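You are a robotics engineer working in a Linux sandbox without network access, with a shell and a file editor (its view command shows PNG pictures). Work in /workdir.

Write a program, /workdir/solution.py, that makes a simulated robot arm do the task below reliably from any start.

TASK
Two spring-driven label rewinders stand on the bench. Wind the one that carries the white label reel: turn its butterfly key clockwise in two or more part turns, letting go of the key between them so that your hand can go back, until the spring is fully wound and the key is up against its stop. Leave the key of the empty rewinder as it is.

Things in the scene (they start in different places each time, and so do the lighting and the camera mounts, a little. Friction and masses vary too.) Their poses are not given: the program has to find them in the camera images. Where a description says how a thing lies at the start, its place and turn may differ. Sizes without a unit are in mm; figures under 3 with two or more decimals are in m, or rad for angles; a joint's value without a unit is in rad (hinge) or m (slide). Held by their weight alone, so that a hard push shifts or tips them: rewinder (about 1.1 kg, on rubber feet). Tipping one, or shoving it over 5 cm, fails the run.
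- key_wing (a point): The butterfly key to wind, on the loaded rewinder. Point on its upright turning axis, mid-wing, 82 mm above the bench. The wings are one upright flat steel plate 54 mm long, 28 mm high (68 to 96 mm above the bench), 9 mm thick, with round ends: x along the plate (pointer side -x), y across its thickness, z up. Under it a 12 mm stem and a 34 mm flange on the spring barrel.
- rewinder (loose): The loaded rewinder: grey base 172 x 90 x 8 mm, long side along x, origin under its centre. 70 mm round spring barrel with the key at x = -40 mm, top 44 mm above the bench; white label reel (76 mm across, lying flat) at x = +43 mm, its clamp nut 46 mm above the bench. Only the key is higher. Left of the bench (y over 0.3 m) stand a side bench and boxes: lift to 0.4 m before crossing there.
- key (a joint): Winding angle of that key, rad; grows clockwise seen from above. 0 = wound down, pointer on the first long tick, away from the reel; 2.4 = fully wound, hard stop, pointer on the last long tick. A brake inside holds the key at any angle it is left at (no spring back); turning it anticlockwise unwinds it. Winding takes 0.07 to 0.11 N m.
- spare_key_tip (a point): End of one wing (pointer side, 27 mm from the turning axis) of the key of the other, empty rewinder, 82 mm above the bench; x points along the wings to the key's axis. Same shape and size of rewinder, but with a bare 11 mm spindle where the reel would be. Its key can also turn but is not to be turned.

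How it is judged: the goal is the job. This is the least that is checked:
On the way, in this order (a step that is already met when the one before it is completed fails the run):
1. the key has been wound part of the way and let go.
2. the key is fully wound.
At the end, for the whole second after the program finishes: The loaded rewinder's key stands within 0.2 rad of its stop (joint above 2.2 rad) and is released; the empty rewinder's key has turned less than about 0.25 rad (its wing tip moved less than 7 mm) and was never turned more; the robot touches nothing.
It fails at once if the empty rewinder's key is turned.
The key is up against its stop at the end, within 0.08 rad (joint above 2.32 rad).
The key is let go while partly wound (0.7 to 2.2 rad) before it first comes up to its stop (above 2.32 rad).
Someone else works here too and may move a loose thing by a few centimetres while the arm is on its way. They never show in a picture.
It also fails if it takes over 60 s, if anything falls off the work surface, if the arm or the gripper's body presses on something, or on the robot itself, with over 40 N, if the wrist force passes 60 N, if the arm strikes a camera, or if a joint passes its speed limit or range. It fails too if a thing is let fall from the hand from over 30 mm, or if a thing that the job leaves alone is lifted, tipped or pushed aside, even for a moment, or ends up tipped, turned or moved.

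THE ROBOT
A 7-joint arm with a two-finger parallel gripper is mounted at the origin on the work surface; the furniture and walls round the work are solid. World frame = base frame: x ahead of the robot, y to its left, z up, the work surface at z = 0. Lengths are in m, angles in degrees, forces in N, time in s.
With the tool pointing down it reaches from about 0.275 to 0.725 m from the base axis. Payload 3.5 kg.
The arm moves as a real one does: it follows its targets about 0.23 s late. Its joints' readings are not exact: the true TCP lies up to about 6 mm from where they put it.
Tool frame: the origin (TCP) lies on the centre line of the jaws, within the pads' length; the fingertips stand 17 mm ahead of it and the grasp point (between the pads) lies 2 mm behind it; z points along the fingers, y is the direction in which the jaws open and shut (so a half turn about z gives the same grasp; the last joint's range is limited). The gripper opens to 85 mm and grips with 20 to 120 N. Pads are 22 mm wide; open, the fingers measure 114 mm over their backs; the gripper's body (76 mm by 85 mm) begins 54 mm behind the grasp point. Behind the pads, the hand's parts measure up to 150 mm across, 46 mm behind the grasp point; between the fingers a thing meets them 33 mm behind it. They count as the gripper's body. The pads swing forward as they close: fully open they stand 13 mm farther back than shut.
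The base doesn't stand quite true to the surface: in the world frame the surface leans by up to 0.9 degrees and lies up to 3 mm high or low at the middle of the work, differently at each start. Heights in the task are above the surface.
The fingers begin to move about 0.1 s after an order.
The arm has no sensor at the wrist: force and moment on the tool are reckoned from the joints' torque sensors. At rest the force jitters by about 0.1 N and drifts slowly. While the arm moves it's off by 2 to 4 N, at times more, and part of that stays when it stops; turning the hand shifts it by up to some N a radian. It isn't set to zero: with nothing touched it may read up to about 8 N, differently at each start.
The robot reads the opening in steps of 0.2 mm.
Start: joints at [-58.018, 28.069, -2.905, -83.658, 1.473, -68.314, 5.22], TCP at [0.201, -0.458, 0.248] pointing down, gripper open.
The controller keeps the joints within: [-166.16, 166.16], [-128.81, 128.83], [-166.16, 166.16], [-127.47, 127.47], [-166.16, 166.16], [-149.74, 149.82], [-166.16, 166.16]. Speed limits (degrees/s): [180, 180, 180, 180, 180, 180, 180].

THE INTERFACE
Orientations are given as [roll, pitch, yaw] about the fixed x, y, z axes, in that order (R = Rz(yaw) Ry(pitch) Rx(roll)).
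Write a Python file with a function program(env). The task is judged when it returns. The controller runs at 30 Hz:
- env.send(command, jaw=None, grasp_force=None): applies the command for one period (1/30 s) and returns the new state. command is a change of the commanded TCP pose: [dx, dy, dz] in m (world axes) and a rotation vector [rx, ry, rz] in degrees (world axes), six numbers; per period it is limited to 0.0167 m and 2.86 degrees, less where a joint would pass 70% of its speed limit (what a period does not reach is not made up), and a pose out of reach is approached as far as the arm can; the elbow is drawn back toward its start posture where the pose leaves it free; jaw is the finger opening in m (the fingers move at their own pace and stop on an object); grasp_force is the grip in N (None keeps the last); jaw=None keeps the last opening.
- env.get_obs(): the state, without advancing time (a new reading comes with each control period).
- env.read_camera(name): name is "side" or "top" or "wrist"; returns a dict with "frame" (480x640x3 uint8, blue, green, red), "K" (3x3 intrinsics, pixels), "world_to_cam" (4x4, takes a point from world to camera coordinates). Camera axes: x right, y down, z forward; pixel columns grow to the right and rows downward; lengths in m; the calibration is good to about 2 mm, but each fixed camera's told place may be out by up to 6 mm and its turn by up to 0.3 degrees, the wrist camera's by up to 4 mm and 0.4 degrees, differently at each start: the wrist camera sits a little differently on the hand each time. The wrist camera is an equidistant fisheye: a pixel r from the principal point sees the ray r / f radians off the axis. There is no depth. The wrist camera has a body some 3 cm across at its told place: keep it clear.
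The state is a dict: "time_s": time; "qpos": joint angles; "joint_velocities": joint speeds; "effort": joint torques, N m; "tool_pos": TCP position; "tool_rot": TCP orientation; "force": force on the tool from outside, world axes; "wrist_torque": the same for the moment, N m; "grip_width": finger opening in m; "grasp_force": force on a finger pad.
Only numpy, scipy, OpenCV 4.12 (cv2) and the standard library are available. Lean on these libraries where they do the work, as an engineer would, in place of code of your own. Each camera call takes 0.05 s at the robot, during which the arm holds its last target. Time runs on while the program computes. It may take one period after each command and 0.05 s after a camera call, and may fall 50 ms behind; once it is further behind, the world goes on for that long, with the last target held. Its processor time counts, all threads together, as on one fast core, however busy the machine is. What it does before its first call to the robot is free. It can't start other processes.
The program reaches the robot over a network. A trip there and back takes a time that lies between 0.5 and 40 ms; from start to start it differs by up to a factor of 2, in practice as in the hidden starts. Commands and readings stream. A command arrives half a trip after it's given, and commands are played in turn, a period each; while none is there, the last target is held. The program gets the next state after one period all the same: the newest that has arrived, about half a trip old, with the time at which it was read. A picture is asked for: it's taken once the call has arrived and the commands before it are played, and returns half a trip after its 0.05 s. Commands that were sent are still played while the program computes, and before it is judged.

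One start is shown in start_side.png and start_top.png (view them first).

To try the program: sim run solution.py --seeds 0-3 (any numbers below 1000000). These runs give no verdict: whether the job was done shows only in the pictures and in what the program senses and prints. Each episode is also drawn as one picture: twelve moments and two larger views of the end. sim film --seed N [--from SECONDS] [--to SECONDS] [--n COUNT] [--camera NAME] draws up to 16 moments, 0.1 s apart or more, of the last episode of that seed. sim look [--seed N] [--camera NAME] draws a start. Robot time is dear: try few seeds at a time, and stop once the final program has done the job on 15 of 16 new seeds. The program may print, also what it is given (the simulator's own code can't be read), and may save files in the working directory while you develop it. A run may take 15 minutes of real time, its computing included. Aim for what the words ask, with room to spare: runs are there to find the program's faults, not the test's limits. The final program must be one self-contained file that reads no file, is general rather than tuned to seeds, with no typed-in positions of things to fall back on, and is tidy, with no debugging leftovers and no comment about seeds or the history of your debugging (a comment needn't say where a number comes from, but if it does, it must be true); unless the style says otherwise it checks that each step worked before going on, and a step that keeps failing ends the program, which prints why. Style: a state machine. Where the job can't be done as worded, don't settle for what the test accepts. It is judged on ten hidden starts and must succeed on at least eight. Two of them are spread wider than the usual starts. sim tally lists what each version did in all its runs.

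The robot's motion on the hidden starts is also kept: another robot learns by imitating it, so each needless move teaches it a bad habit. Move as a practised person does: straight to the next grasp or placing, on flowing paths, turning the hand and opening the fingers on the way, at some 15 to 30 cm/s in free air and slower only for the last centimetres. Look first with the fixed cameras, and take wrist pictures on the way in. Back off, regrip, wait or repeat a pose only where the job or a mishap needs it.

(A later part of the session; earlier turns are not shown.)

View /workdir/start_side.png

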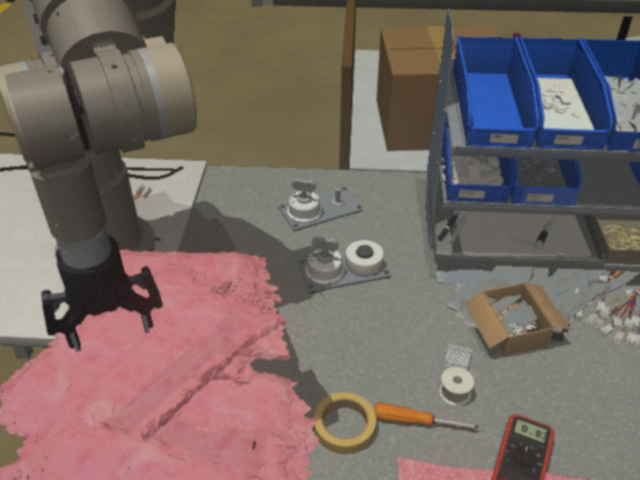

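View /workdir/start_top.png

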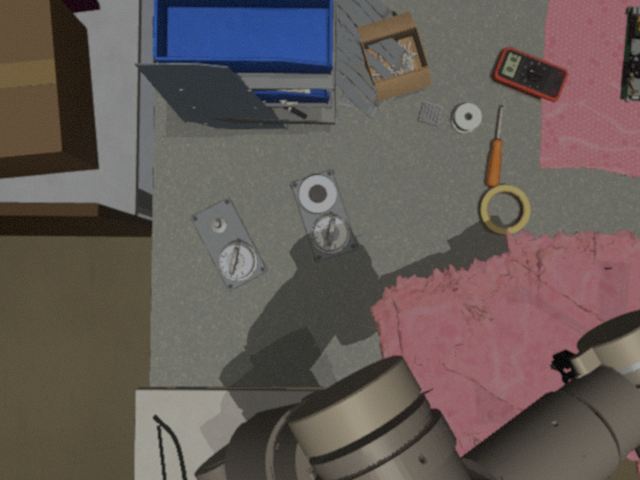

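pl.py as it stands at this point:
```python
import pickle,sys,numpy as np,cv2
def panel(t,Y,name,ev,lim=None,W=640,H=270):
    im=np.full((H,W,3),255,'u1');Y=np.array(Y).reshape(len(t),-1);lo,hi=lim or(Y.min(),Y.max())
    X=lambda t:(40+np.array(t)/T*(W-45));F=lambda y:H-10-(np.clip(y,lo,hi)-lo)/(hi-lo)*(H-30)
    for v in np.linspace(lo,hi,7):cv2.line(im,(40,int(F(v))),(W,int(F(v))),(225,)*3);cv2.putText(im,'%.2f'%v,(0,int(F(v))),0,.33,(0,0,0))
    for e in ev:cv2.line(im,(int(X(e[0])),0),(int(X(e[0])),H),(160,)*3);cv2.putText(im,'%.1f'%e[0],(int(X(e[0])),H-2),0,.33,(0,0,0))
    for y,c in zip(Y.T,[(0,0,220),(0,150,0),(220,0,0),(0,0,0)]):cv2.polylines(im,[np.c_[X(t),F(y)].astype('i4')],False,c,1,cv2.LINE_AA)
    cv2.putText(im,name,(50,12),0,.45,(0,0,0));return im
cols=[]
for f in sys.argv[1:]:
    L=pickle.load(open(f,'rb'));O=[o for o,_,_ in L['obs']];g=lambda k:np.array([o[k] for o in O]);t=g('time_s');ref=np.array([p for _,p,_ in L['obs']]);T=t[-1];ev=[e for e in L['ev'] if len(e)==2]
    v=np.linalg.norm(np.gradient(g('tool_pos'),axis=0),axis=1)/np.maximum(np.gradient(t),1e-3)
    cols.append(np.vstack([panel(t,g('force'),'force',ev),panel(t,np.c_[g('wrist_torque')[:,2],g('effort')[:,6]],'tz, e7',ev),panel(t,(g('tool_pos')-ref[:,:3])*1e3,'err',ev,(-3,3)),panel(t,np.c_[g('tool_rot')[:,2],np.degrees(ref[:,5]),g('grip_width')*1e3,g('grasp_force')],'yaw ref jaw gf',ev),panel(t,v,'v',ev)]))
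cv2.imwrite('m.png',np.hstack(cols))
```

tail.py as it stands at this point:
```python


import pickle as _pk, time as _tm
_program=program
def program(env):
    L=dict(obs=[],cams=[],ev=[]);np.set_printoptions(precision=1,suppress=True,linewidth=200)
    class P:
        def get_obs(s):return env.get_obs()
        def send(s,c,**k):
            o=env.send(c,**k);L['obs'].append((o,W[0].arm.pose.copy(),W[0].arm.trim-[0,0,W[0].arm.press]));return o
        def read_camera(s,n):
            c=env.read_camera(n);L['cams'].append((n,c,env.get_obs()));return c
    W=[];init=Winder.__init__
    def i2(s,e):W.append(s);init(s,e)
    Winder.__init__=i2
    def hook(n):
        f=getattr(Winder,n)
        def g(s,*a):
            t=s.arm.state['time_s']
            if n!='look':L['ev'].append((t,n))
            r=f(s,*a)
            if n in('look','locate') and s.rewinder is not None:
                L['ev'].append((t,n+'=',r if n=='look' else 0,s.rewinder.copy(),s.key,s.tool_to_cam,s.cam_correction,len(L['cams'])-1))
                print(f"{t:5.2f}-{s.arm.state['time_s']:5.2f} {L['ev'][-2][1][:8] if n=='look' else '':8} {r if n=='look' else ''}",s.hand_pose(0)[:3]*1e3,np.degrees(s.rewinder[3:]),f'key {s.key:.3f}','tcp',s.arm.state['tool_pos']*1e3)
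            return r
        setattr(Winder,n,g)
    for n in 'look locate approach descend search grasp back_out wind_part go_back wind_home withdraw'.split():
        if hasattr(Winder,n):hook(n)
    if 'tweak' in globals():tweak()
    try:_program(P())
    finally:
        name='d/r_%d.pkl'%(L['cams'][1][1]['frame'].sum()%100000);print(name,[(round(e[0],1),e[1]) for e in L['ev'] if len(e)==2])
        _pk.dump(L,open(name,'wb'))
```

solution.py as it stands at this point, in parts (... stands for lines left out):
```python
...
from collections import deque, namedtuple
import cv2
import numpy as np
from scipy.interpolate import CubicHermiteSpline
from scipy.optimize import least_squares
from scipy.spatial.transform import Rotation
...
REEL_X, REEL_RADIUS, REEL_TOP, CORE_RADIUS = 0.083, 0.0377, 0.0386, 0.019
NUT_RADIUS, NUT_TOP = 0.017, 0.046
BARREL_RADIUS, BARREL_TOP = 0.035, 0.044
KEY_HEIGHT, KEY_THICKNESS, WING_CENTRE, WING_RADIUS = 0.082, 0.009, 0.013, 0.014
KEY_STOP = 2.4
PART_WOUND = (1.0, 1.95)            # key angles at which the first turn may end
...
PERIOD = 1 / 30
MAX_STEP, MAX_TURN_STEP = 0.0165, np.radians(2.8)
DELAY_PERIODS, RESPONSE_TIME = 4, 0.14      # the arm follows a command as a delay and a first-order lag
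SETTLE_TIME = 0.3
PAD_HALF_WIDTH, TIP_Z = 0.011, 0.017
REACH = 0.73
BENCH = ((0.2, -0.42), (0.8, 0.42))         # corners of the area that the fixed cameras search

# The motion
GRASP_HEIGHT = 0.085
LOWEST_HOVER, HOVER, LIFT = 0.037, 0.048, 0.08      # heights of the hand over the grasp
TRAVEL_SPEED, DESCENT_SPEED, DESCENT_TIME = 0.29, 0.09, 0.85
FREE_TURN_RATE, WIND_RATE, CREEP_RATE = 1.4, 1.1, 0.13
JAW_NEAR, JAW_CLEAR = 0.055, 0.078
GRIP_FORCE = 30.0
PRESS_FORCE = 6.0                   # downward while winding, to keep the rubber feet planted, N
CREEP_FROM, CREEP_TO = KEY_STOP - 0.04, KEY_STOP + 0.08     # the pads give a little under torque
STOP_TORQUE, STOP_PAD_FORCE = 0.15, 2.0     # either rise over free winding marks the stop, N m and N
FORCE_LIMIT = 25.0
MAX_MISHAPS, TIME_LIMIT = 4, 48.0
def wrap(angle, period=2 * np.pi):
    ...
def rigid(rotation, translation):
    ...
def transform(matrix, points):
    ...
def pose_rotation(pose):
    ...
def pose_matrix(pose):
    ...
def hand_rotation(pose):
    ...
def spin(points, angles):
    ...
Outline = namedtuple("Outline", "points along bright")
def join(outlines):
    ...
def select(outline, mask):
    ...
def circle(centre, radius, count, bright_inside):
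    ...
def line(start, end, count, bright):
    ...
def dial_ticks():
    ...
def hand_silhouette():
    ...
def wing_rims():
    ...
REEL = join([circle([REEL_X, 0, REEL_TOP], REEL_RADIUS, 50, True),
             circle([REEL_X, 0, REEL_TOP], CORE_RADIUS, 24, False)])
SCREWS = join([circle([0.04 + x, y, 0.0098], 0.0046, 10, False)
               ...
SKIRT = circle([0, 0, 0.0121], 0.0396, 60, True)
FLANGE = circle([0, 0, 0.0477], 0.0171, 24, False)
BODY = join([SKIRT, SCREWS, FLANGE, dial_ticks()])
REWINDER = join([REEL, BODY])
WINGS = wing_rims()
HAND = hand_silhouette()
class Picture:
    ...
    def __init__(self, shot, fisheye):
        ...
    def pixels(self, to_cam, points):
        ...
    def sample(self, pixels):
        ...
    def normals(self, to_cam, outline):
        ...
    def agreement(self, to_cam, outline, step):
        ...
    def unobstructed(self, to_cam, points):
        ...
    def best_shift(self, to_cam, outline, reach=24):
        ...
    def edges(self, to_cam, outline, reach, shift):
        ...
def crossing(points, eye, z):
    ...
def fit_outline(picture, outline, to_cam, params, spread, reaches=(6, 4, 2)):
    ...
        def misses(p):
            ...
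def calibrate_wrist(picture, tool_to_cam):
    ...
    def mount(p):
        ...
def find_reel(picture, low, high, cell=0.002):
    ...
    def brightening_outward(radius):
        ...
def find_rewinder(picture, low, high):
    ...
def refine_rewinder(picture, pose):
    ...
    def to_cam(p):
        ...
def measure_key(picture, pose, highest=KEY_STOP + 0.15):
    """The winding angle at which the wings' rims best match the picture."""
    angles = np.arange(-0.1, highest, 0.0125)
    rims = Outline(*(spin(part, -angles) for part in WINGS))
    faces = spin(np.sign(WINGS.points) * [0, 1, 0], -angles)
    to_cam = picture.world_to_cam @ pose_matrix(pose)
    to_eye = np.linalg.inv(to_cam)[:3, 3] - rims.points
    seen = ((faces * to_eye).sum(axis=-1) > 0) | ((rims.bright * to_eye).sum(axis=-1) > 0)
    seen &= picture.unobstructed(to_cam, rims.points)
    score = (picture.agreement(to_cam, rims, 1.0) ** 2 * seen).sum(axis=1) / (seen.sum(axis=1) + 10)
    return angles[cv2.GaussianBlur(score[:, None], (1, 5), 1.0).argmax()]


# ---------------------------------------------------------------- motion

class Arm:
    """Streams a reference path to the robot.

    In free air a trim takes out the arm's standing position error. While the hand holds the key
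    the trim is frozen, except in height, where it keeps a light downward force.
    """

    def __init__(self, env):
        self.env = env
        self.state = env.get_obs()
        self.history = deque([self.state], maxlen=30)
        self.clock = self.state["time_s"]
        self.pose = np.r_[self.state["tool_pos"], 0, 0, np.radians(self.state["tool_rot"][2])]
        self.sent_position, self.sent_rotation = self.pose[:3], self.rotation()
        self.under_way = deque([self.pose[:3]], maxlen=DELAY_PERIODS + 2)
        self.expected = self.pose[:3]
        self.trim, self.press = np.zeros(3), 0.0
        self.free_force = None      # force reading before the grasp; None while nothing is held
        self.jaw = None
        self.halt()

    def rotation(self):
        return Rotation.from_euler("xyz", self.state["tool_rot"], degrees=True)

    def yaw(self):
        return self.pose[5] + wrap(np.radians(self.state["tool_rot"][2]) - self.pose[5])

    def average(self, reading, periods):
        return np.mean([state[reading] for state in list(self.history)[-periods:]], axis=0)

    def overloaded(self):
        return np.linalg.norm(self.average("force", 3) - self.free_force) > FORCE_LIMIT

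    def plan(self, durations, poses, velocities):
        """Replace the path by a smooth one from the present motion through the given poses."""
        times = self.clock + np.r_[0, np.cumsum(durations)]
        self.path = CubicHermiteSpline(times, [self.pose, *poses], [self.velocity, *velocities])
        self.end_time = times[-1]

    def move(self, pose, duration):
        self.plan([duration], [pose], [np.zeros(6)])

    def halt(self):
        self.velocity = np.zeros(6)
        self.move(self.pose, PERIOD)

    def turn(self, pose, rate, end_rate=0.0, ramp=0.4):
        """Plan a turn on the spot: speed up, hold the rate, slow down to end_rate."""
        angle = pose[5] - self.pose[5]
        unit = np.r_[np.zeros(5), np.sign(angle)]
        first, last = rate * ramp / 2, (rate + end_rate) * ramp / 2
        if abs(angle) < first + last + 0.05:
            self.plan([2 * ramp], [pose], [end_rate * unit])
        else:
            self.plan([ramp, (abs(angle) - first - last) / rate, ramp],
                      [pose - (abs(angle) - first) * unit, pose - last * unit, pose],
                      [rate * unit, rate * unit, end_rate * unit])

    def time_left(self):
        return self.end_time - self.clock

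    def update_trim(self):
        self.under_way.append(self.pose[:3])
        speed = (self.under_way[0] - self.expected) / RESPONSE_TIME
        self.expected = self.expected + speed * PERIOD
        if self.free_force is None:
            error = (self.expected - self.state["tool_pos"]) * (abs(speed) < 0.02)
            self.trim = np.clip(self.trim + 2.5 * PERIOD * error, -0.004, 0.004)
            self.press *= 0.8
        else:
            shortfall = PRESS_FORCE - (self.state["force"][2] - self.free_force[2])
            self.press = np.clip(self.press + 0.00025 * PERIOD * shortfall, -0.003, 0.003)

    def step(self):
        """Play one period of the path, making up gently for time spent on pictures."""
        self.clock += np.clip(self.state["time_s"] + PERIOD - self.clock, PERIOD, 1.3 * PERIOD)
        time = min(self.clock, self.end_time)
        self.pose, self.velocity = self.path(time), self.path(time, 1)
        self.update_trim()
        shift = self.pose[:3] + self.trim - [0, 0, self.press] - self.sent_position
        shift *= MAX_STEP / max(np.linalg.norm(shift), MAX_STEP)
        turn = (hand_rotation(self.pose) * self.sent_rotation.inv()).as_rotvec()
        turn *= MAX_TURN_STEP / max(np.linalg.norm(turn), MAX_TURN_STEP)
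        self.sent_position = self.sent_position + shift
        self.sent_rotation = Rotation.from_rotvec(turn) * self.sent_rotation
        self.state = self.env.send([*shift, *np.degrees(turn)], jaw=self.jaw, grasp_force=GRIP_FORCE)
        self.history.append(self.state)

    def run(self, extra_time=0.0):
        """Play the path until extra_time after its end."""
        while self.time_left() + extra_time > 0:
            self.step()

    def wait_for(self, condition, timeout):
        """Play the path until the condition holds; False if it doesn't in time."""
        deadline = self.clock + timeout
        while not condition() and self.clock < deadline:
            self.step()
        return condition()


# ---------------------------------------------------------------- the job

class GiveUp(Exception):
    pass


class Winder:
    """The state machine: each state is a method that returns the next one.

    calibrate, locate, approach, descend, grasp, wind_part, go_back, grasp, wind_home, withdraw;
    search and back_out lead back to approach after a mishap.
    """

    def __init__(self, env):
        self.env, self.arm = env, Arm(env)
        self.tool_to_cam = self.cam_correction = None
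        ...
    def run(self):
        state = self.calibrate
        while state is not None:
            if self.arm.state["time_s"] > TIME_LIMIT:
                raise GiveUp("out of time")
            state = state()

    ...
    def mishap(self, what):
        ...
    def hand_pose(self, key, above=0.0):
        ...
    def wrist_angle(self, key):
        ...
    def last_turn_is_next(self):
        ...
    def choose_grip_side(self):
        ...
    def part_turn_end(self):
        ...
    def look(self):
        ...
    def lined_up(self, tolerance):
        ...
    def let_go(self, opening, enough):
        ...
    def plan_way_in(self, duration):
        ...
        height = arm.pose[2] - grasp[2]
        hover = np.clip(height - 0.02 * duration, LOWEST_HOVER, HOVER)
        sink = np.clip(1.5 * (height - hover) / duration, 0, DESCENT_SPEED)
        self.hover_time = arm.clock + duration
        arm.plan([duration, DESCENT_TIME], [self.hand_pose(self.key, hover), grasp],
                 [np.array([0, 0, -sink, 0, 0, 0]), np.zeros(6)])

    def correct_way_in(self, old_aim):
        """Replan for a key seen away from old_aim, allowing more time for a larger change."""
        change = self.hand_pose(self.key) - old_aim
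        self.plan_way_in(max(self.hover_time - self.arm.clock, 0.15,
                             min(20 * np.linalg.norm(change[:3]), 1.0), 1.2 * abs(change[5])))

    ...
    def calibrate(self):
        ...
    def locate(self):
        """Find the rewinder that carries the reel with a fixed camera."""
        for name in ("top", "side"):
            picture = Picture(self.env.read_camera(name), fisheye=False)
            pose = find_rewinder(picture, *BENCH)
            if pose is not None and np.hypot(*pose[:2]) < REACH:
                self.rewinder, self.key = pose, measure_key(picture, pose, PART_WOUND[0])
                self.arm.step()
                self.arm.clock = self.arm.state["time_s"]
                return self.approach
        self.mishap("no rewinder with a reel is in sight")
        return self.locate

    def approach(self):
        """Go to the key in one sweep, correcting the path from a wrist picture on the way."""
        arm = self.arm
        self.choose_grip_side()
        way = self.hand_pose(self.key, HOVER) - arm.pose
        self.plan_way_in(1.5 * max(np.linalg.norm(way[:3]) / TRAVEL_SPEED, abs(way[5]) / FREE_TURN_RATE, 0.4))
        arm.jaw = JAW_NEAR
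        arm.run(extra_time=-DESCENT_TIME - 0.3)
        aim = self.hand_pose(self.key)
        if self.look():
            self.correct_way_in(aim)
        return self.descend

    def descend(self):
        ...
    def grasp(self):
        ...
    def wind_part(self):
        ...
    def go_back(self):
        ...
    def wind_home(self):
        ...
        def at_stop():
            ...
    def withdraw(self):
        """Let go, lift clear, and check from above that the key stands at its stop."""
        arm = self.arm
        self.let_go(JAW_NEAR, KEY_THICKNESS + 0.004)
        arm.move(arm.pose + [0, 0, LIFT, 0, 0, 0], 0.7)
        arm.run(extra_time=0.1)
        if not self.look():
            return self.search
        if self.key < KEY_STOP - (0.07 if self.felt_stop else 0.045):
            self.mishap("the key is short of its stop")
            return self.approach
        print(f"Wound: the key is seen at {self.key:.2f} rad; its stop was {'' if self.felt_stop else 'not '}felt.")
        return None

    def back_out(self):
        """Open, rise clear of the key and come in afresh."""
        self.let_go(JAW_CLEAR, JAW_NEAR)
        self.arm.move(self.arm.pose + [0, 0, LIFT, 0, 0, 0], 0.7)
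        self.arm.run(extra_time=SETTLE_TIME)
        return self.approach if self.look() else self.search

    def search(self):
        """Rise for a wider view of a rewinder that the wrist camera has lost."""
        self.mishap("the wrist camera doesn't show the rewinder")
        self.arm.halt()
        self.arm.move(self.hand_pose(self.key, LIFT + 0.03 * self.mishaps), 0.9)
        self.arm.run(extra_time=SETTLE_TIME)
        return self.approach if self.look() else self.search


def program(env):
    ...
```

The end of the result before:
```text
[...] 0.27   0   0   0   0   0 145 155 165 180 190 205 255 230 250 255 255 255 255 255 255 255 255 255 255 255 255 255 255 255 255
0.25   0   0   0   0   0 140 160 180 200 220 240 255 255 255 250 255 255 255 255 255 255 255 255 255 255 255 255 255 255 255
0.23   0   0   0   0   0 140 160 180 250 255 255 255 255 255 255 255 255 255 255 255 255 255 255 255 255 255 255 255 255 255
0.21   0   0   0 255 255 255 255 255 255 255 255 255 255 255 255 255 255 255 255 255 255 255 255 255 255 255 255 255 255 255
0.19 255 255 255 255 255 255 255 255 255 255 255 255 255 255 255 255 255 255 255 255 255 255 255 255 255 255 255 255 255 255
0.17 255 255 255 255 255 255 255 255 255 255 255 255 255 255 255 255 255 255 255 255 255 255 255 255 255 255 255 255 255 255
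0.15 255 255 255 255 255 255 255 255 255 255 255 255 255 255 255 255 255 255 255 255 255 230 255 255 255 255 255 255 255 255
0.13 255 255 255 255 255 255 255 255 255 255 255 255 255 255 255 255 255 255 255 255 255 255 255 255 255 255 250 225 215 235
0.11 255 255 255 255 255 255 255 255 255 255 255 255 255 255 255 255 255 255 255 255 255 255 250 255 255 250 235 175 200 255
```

```bash
cd /workdir; sed '/^def program/,$d' solution.py > probe2.py; cat >> probe2.py <<'E'
import pickle
def program(env):
    w=Winder(env);w.calibrate();a=w.arm;C=[]
    for p in([.22,-.44,.31],[.30,-.40,.31],[.37,-.35,.31],[.45,-.32,.31],[.42,-.22,.31],[.34,-.17,.31]):
        a.move(np.r_[p,a.pose[3:]],.6);a.run(.25);c=env.read_camera('wrist');c['world_to_cam']=w.cam_correction@c['world_to_cam'];C.append(c)
    pickle.dump(C,open('d/heap.pkl','wb'))
E
sim run probe2.py --seeds 125 | head -3
cat > hp2.py <<'E'
import pickle,numpy as np,cv2
from solution import *
C=pickle.load(open('d/heap.pkl','rb'));P=[Picture(c,1) for c in C]
xs=np.arange(.12,.56,.002);ys=np.arange(-.6,-.08,.002);zs=np.arange(-.01,.24,.004);S=[]
for z in zs:
    G=np.stack(np.meshgrid(xs,ys,[z],indexing='ij'),-1)[:,:,0];I=[];M=[]
    for p in P:
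        u=p.pixels(p.world_to_cam,G);g=p.sample(u);g=cv2.GaussianBlur(g,(0,0),.7)-cv2.GaussianBlur(g,(0,0),4);I.append(g)
        M.append((u[...,0]>5)&(u[...,0]<635)&(u[...,1]>5)&((u[...,1]<295)|((u[...,1]<390)&(abs(u[...,0]-308)<85))))
    s=0;n=0;b=lambda x:cv2.GaussianBlur(x,(0,0),4)
    for i in range(6):
        for j in range(i+1,min(i+3,6)):m=M[i]&M[j];s=s+m*b(I[i]*I[j])/np.sqrt(b(I[i]**2)*b(I[j]**2)+.1);n=n+m
    S.append(s/(n+1))
S=np.array(S);H=zs[S.argmax(0)];Q=S.max(0);H=cv2.medianBlur(H.astype('f4'),5)
print('x\\y ',' '.join('%3d'%round(y*100) for y in ys[::-10]))
for i in range(len(xs)-1,0,-10):print('%.2f'%xs[i],' '.join('%3d'%round(h*1e3) if q>.3 else '  .' for h,q in zip(H[i,::-10],Q[i,::-10])))
im=cv2.applyColorMap((np.clip(H/.24,0,1)*255).astype('u1'),cv2.COLORMAP_JET);im[Q<.3]=0
cv2.imwrite('m.png',np.hstack([cv2.resize(im[::-1,::-1],(1134,960),interpolation=0),np.vstack([C[2]['frame'],C[4]['frame']])]))
E
python3 hp2.py
```

View /workdir/m.png

```text
seed 125: ran (6.6 s)
  peaks (forces smoothed over 0.04 s; joint_speed as a share of its limit): {'wrist_N': 1.64, 'joint_speed': 0.22}
seed 125 drawn, picture: /workdir/pics/film_22_125.png
x\y   -8 -10 -12 -14 -16 -18 -20 -22 -24 -26 -28 -30 -32 -34 -36 -38 -40 -42 -44 -46 -48 -50 -52 -54 -56 -58
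0.56  10   2  -2  -2  -2  -2  -2   2  38  42  42  42  38  38  -2  -2  -2  14  18  -2   6   2   .   .   .   .
0.54   2   2  -2  -6  -2  -2   2   2   6  46  42  42  38  38  -2  -2  -2  -2  18  -2   2   .   .   .   .   .
0.52   2   2   2  -2  -2   2   2   2   .   .  42  42  38   2  -2  -2  -2  -2   .   .   .   .   .   .   .   .
0.50   2   2   2  -2  -2   2   2   .   .   .   .   .  42   2   .   .   .   .   .   .   .   .   .   .   .   .
0.48   2  -2   2   .   .  -2  -2   .   .   .   .  90  46   .   .   .   .   .   .   .   .   .   .   .   .   .
0.46  -2   2   2  -2   .  -2  -2   .   .   .   .   .   .   .   .   .   .   .   .   . 150 130   .   .   .   .
0.44   2   2   .   .   .  -2  -2   .  -2   .   .   .   .   .   .   .   .   . 150 162 138 138 138   .   .   .
0.42   2  -2   .   .   .  -2   .   .   .  -6   .   .   .   . 142 142   .   . 158 166   .   .   .  34   .   .
0.40  -2   .   .   .   .   .   .   . 146 150   .   . 138   .   . 210   .   . 166 170 170 170 170   .   .   .
0.38  -2  -2   .   .   .  70  78  86   . 154 154 150 158   . 214 218 222 218   . 210 170 170 170 170   .   .
0.36   2   .   .   . 138 142 150 150 134 158 158   .   .   . 222 226 230 226 210 218 214 174 170 170   .   .
0.34   .   .   .   .   . 146 158 166 170 170   . 210 210 210 222 230 230 230 230 222 218 218 218 170 170   .
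0.32   .   .   .   .   .   . 162   . 170 170   . 186 222 222 226 230 230 230 230 230 222 222 218 218 170   .
0.30   .   .   .   .   .   .   .   . 170 206 210 214 222 226 230 230 230 230 230 234 234 230 222 226 218   .
0.28   .   .   .   . 106   .   .   .   . 206 210 214 226 230 230 230 230 230 230 234 234 234 230 218 214 206
0.26   .   .   .   .   .   .   .   .   . 206 210 222 226 230 230 230 230 230 230 234 234 238 238 234 206 206
0.24   .   .   .   .   .   .   .   . 174 198 214 222 226 230 230 230 230 230 230 234 234 234 238 234 218 218
0.22   .   .   .   .  18   .   .   .   . 194   .   . 222 222 226 226 234 230 234 234 234 234 238 234 218 218
0.20   .   .   .  -2   .   .   .   .   .   .   .   .   .   .   .   . 234   . 234 234 234 234 234 230 218 218
0.18   .   .   .   .   .   .   .   .   . 174 182   .   . 202   .   .   . 230 234 234 234 234 234 218 218 222
0.16   .   .   .   .   .   .   .   .   .   . 178   .   .   .   .   .   .   . 226 230 234 234 238 238 218 218
0.14   .   .   .   .   .   .   .   .   .   .   .   .   . 182   .   .   .   . 226 222 230 234 234 234 230   .
```

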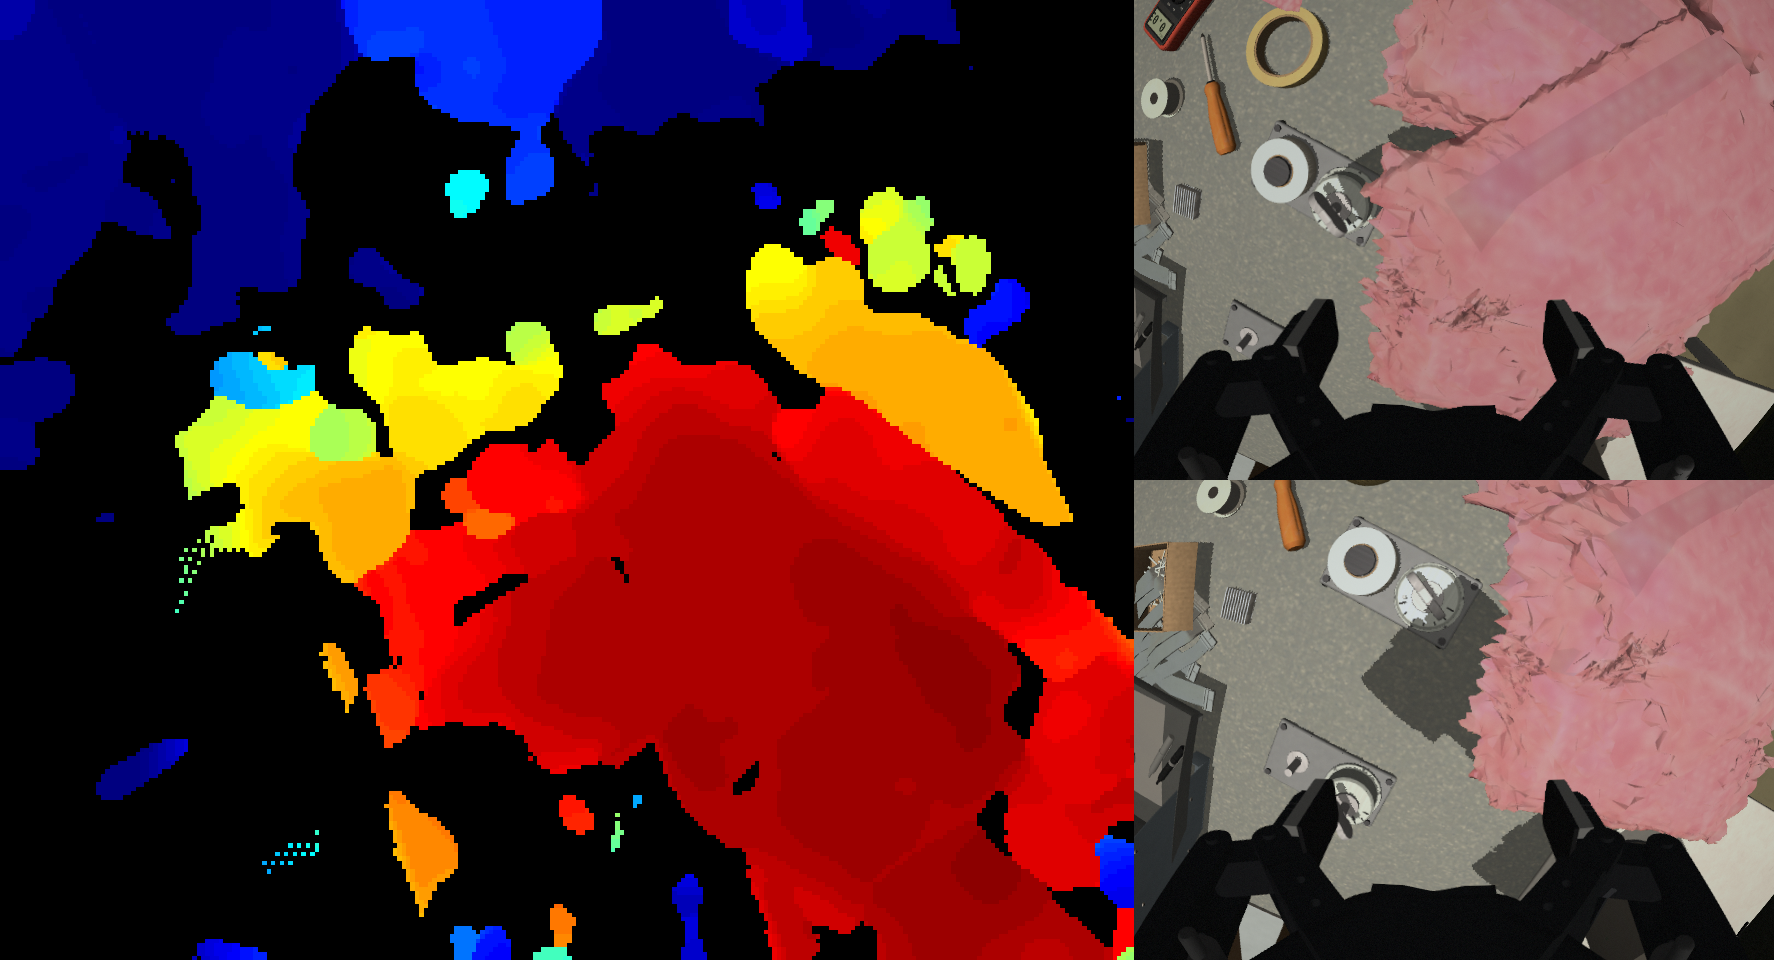

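```bash
cd /workdir; python3 - <<'E'
s=open('solution.py').read()
s=s.replace("FREE_TURN_RATE, WIND_RATE, CREEP_RATE =","""# The hand starts just above a tall heap of packing, and arches over it before coming down.
HEAP_SPAN, ARCH_TOP, ARCH_END, ARCH_END_SPEED, DROP_TIME = 0.27, 0.285, 0.268, 0.06, 0.9
FREE_TURN_RATE, WIND_RATE, CREEP_RATE =""")
s=s.replace('''    def correct_way_in(self''','''    def travel_time(self):
        way = self.hand_pose(self.key, HOVER) - self.arm.pose
        return 1.5 * max(np.linalg.norm(way[:2]) / TRAVEL_SPEED, abs(way[5]) / FREE_TURN_RATE, 0.45)

    def plan_arch(self):
        """Plan the way in from the start: straight as seen from above, arched in height."""
        arm, grasp, rest = self.arm, self.hand_pose(self.key), np.zeros(6)
        arrival = self.travel_time()
        across = CubicHermiteSpline([0, arrival, TIME_LIMIT], [arm.pose, grasp, grasp], [rest] * 3)
        samples = np.linspace(0, arrival, 50)
        past_heap = np.interp(HEAP_SPAN, np.linalg.norm(across(samples)[:, :2] - arm.pose[:2], axis=1), samples)
        hover = max(arrival, past_heap + DROP_TIME)
        height = CubicHermiteSpline([0, past_heap / 2, past_heap, hover, hover + DESCENT_TIME],
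                                    [arm.pose[2], ARCH_TOP, ARCH_END, grasp[2] + HOVER, grasp[2]],
                                    [0, 0, -ARCH_END_SPEED, -DESCENT_SPEED, 0])
        times = np.unique(np.round(np.r_[height.x[1:], arrival], 3))
        poses, velocities = across(times), across(times, 1)
        poses[:, 2], velocities[:, 2] = height(times), height(times, 1)
        self.hover_time = arm.clock + hover
        arm.plan(np.diff(times, prepend=0), poses, velocities)

    def correct_way_in(self''')
a=s.index("    def approach(self)");b=s.index("        arm.run(extra_time=-DESCENT_TIME - 0.3)")
s=s[:a]+'''    def set_out(self):
        """Start the sweep to the key, narrowing the fingers once they are well above the heap."""
        self.choose_grip_side()
        self.plan_arch()
        self.arm.wait_for(lambda: self.arm.pose[2] > ARCH_TOP - 0.005, 2.0)
        return self.approach

    def come_again(self):
        """Start a new way in from somewhere above the key."""
        self.choose_grip_side()
        self.plan_way_in(self.travel_time())
        return self.approach

    def approach(self):
        """Follow the way in, correcting it from a wrist picture shortly before the key."""
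        arm = self.arm
        arm.jaw = JAW_NEAR
'''+s[b:]
s=s.replace('''self.arm.state["time_s"]
                return self.approach''','''self.arm.state["time_s"]
                return self.set_out''').replace("return self.approach if self.look()","return self.come_again if self.look()").replace('''short of its stop")
            return self.approach''','''short of its stop")
            return self.come_again''')
s=s.replace('''    calibrate, locate, approach, descend, grasp, wind_part, go_back, grasp, wind_home, withdraw;
    search and back_out lead back to approach after a mishap.''','''    calibrate, locate, set_out, approach, descend, grasp, wind_part, go_back, grasp, wind_home, withdraw.
    After a mishap, search, back_out and come_again lead back to approach.''')
open('solution.py','w').write(s)
E
sed -i 's/look locate approach/look locate set_out come_again approach/' tail.py
cat solution.py tail.py > dbg.py; sim run dbg.py --seeds 125,106 | cut -c1-170
```

```text
seed 125: ran (13.95 s)
  peaks (forces smoothed over 0.04 s; joint_speed as a share of its limit): {'wrist_N': 10.76, 'joint_speed': 0.41}; upsets: ['rewinder was moved 32 mm at 1.9 s']
  printed:
     0.00- 0.20           [ 467.5 -293.3   85. ] [ 0.  0. -6.] key 0.412 tcp [ 200.3 -454.9  246.1]
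     2.07- 2.23 approach True [ 499.6 -278.2   86.2] [ 0.2 -0.6 -6.3] key 0.419 tcp [ 468.7 -296.4  190.5]
     2.92- 3.05 descend  True [ 499.5 -278.1   86.3] [ 0.2 -0.5 -6.3] key 0.428 tcp [ 495.8 -279.2  135.3]
     3.72- 3.84 grasp    True [ 499.3 -278.2   86.2] [ 0.3 -0.5 -6.3] key 0.427 tcp [ 498.6 -277.9   89.4]
     8.68- 8.81 grasp    True [ 498.9 -277.7   86.4] [-0.5 -0.7 -6.5] key 1.387 tcp [ 499.  -278.7   86.2]
    12.47-12.61 withdraw True [ 499.5 -278.2   86.3] [-0.1 -0.5 -6.4] key 2.412 tcp [ 500.  -278.7  163.5]
    Wound: the key is seen at 2.41 rad; its stop was felt.
    d/r_58649.pkl [(0.0, 'locate'), (0.2, 'set_out'), (0.7, 'approach'), (2.2, 'descend'), (3.7, 'grasp'), (4.3, 'wind_part'), (5.8, 'go_back'), (8.7, 'grasp'), (9.3, 'wi
seed 106: ran (13.62 s)
  peaks (forces smoothed over 0.04 s; joint_speed as a share of its limit): {'wrist_N': 11.52, 'joint_speed': 0.41}
  printed:
     0.00- 0.18           [ 463.5 -305.3   85. ] [ 0.  0. -6.] key 0.037 tcp [ 201.9 -457.5  248. ]
     2.05- 2.17 approach True [ 468.3 -306.6   84.9] [ 0.1 -0.7 -6.4] key 0.025 tcp [ 463.5 -306.4  194.9]
     2.40- 2.51 descend  True [ 468.1 -306.6   85. ] [ 0.2 -0.7 -6.4] key 0.019 tcp [ 466.  -307.1  146.7]
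     3.21- 3.33 grasp    True [ 468.  -306.7   85.3] [ 0.2 -0.5 -6.4] key 0.028 tcp [ 466.5 -305.7   85.4]
     8.32- 8.44 grasp    True [ 467.1 -305.8   85.3] [-0.3 -1.  -6.7] key 1.212 tcp [ 468.2 -306.9   85.4]
    12.18-12.29 withdraw True [ 467.9 -306.5   85.1] [ 0.  -0.7 -6.6] key 2.400 tcp [ 468.  -307.1  161.4]
    Wound: the key is seen at 2.40 rad; its stop was felt.
    d/r_53600.pkl [(0.0, 'locate'), (0.2, 'set_out'), (0.7, 'approach'), (2.2, 'descend'), (3.2, 'grasp'), (3.8, 'wind_part'), (5.5, 'go_back'), (8.3, 'grasp'), (8.9, 'wi
seed 106 drawn, picture: /workdir/pics/film_24_106.png
seed 125 drawn, picture: /workdir/pics/film_24_125.png
2 run
```

```bash
cd /workdir; python3 pl.py d/r_58649.pkl d/r_53600.pkl; sim film --seed 106 --from 0.5 --to 9 --n 12 --camera side
```

View /workdir/m.png

View /workdir/pics/film_24_106.png

```text
picture: /workdir/pics/part_1_106.png
```

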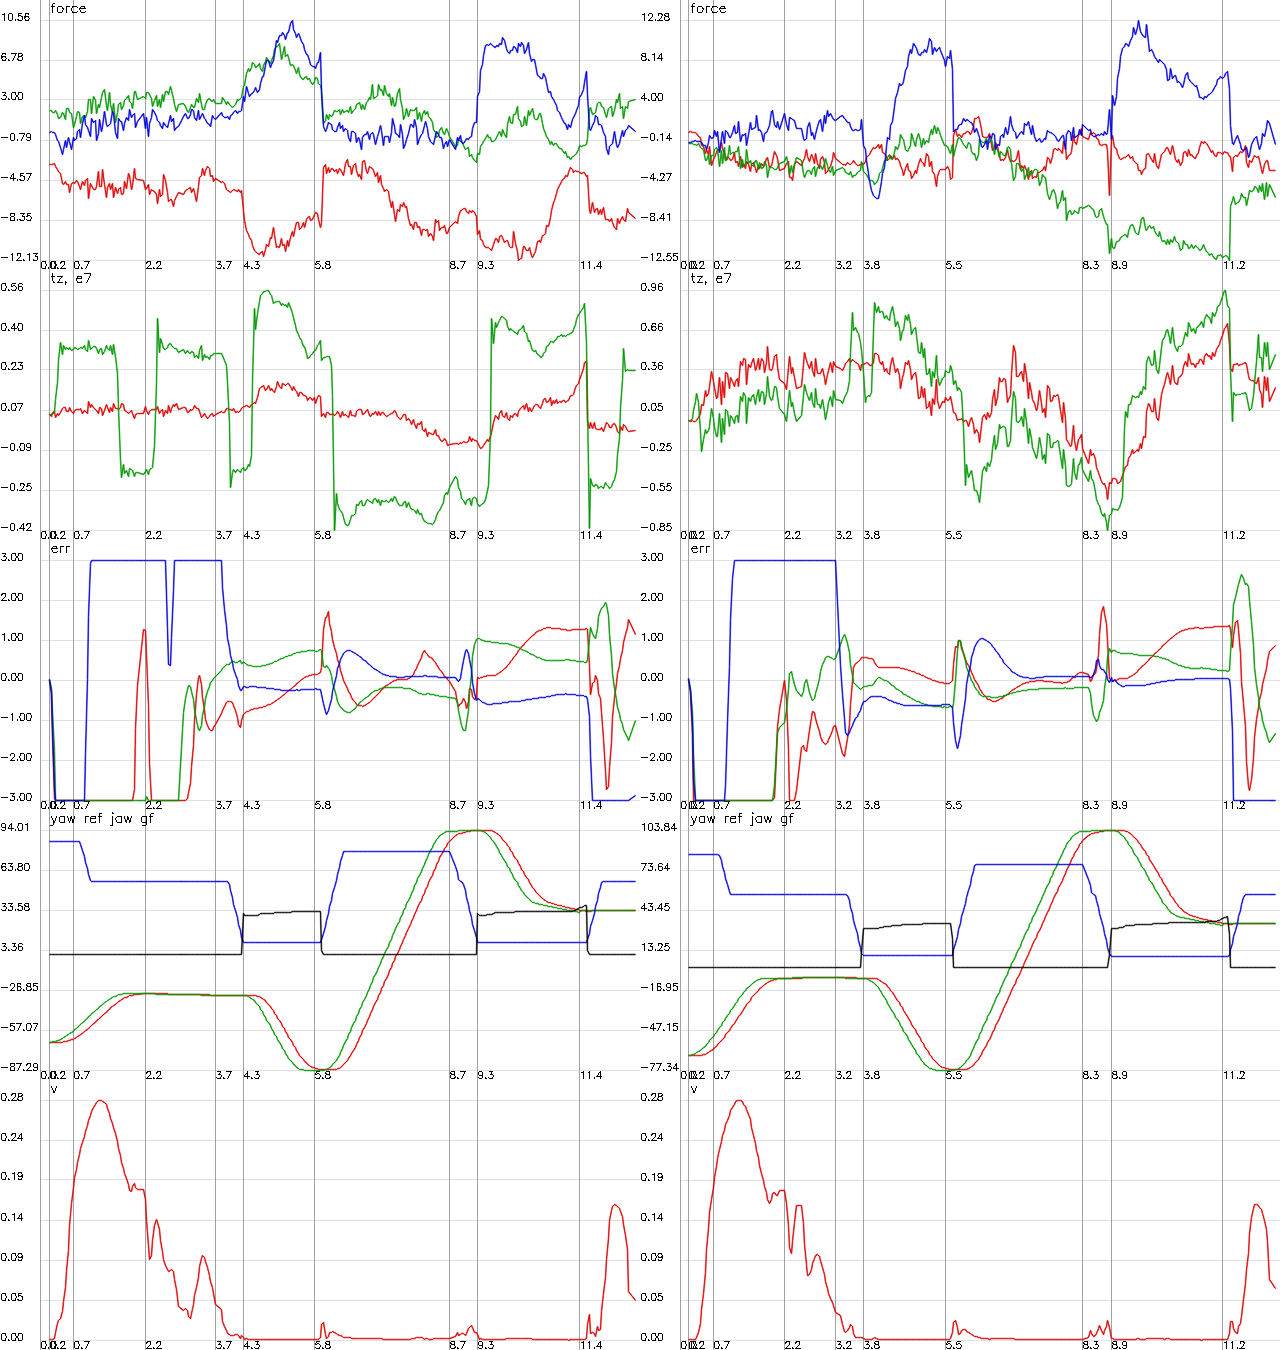

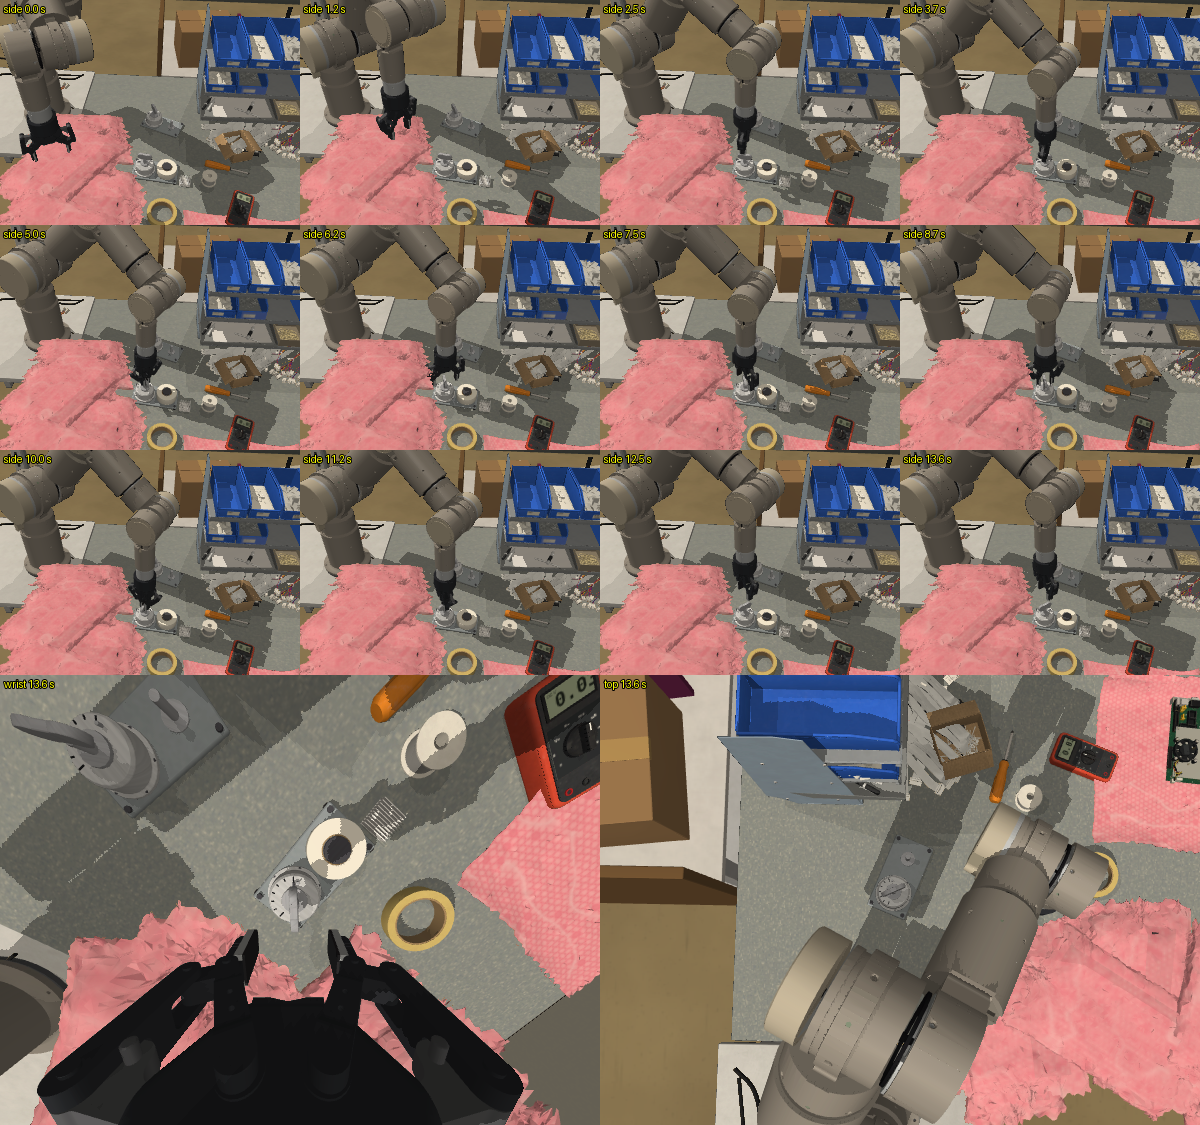

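```bash
cd /workdir; python3 - <<'E'
import pickle,cv2,numpy as np
a=pickle.load(open('d/s_42144194.pkl','rb'));L=pickle.load(open('d/r_55134.pkl','rb'))
g=lambda im:(255*(im/255.)**.6).astype('uint8');z=lambda im:cv2.resize(g(im),None,fx=3,fy=3,interpolation=cv2.INTER_CUBIC)
cv2.imwrite('m.png',np.vstack([np.hstack([z(a['top']['frame'][:280,:320]),z(a['side']['frame'][:280,240:560])]),np.hstack([g(L['cams'][i][1]['frame']) for i in(2,5,6)])]))
E
```

View /workdir/m.png

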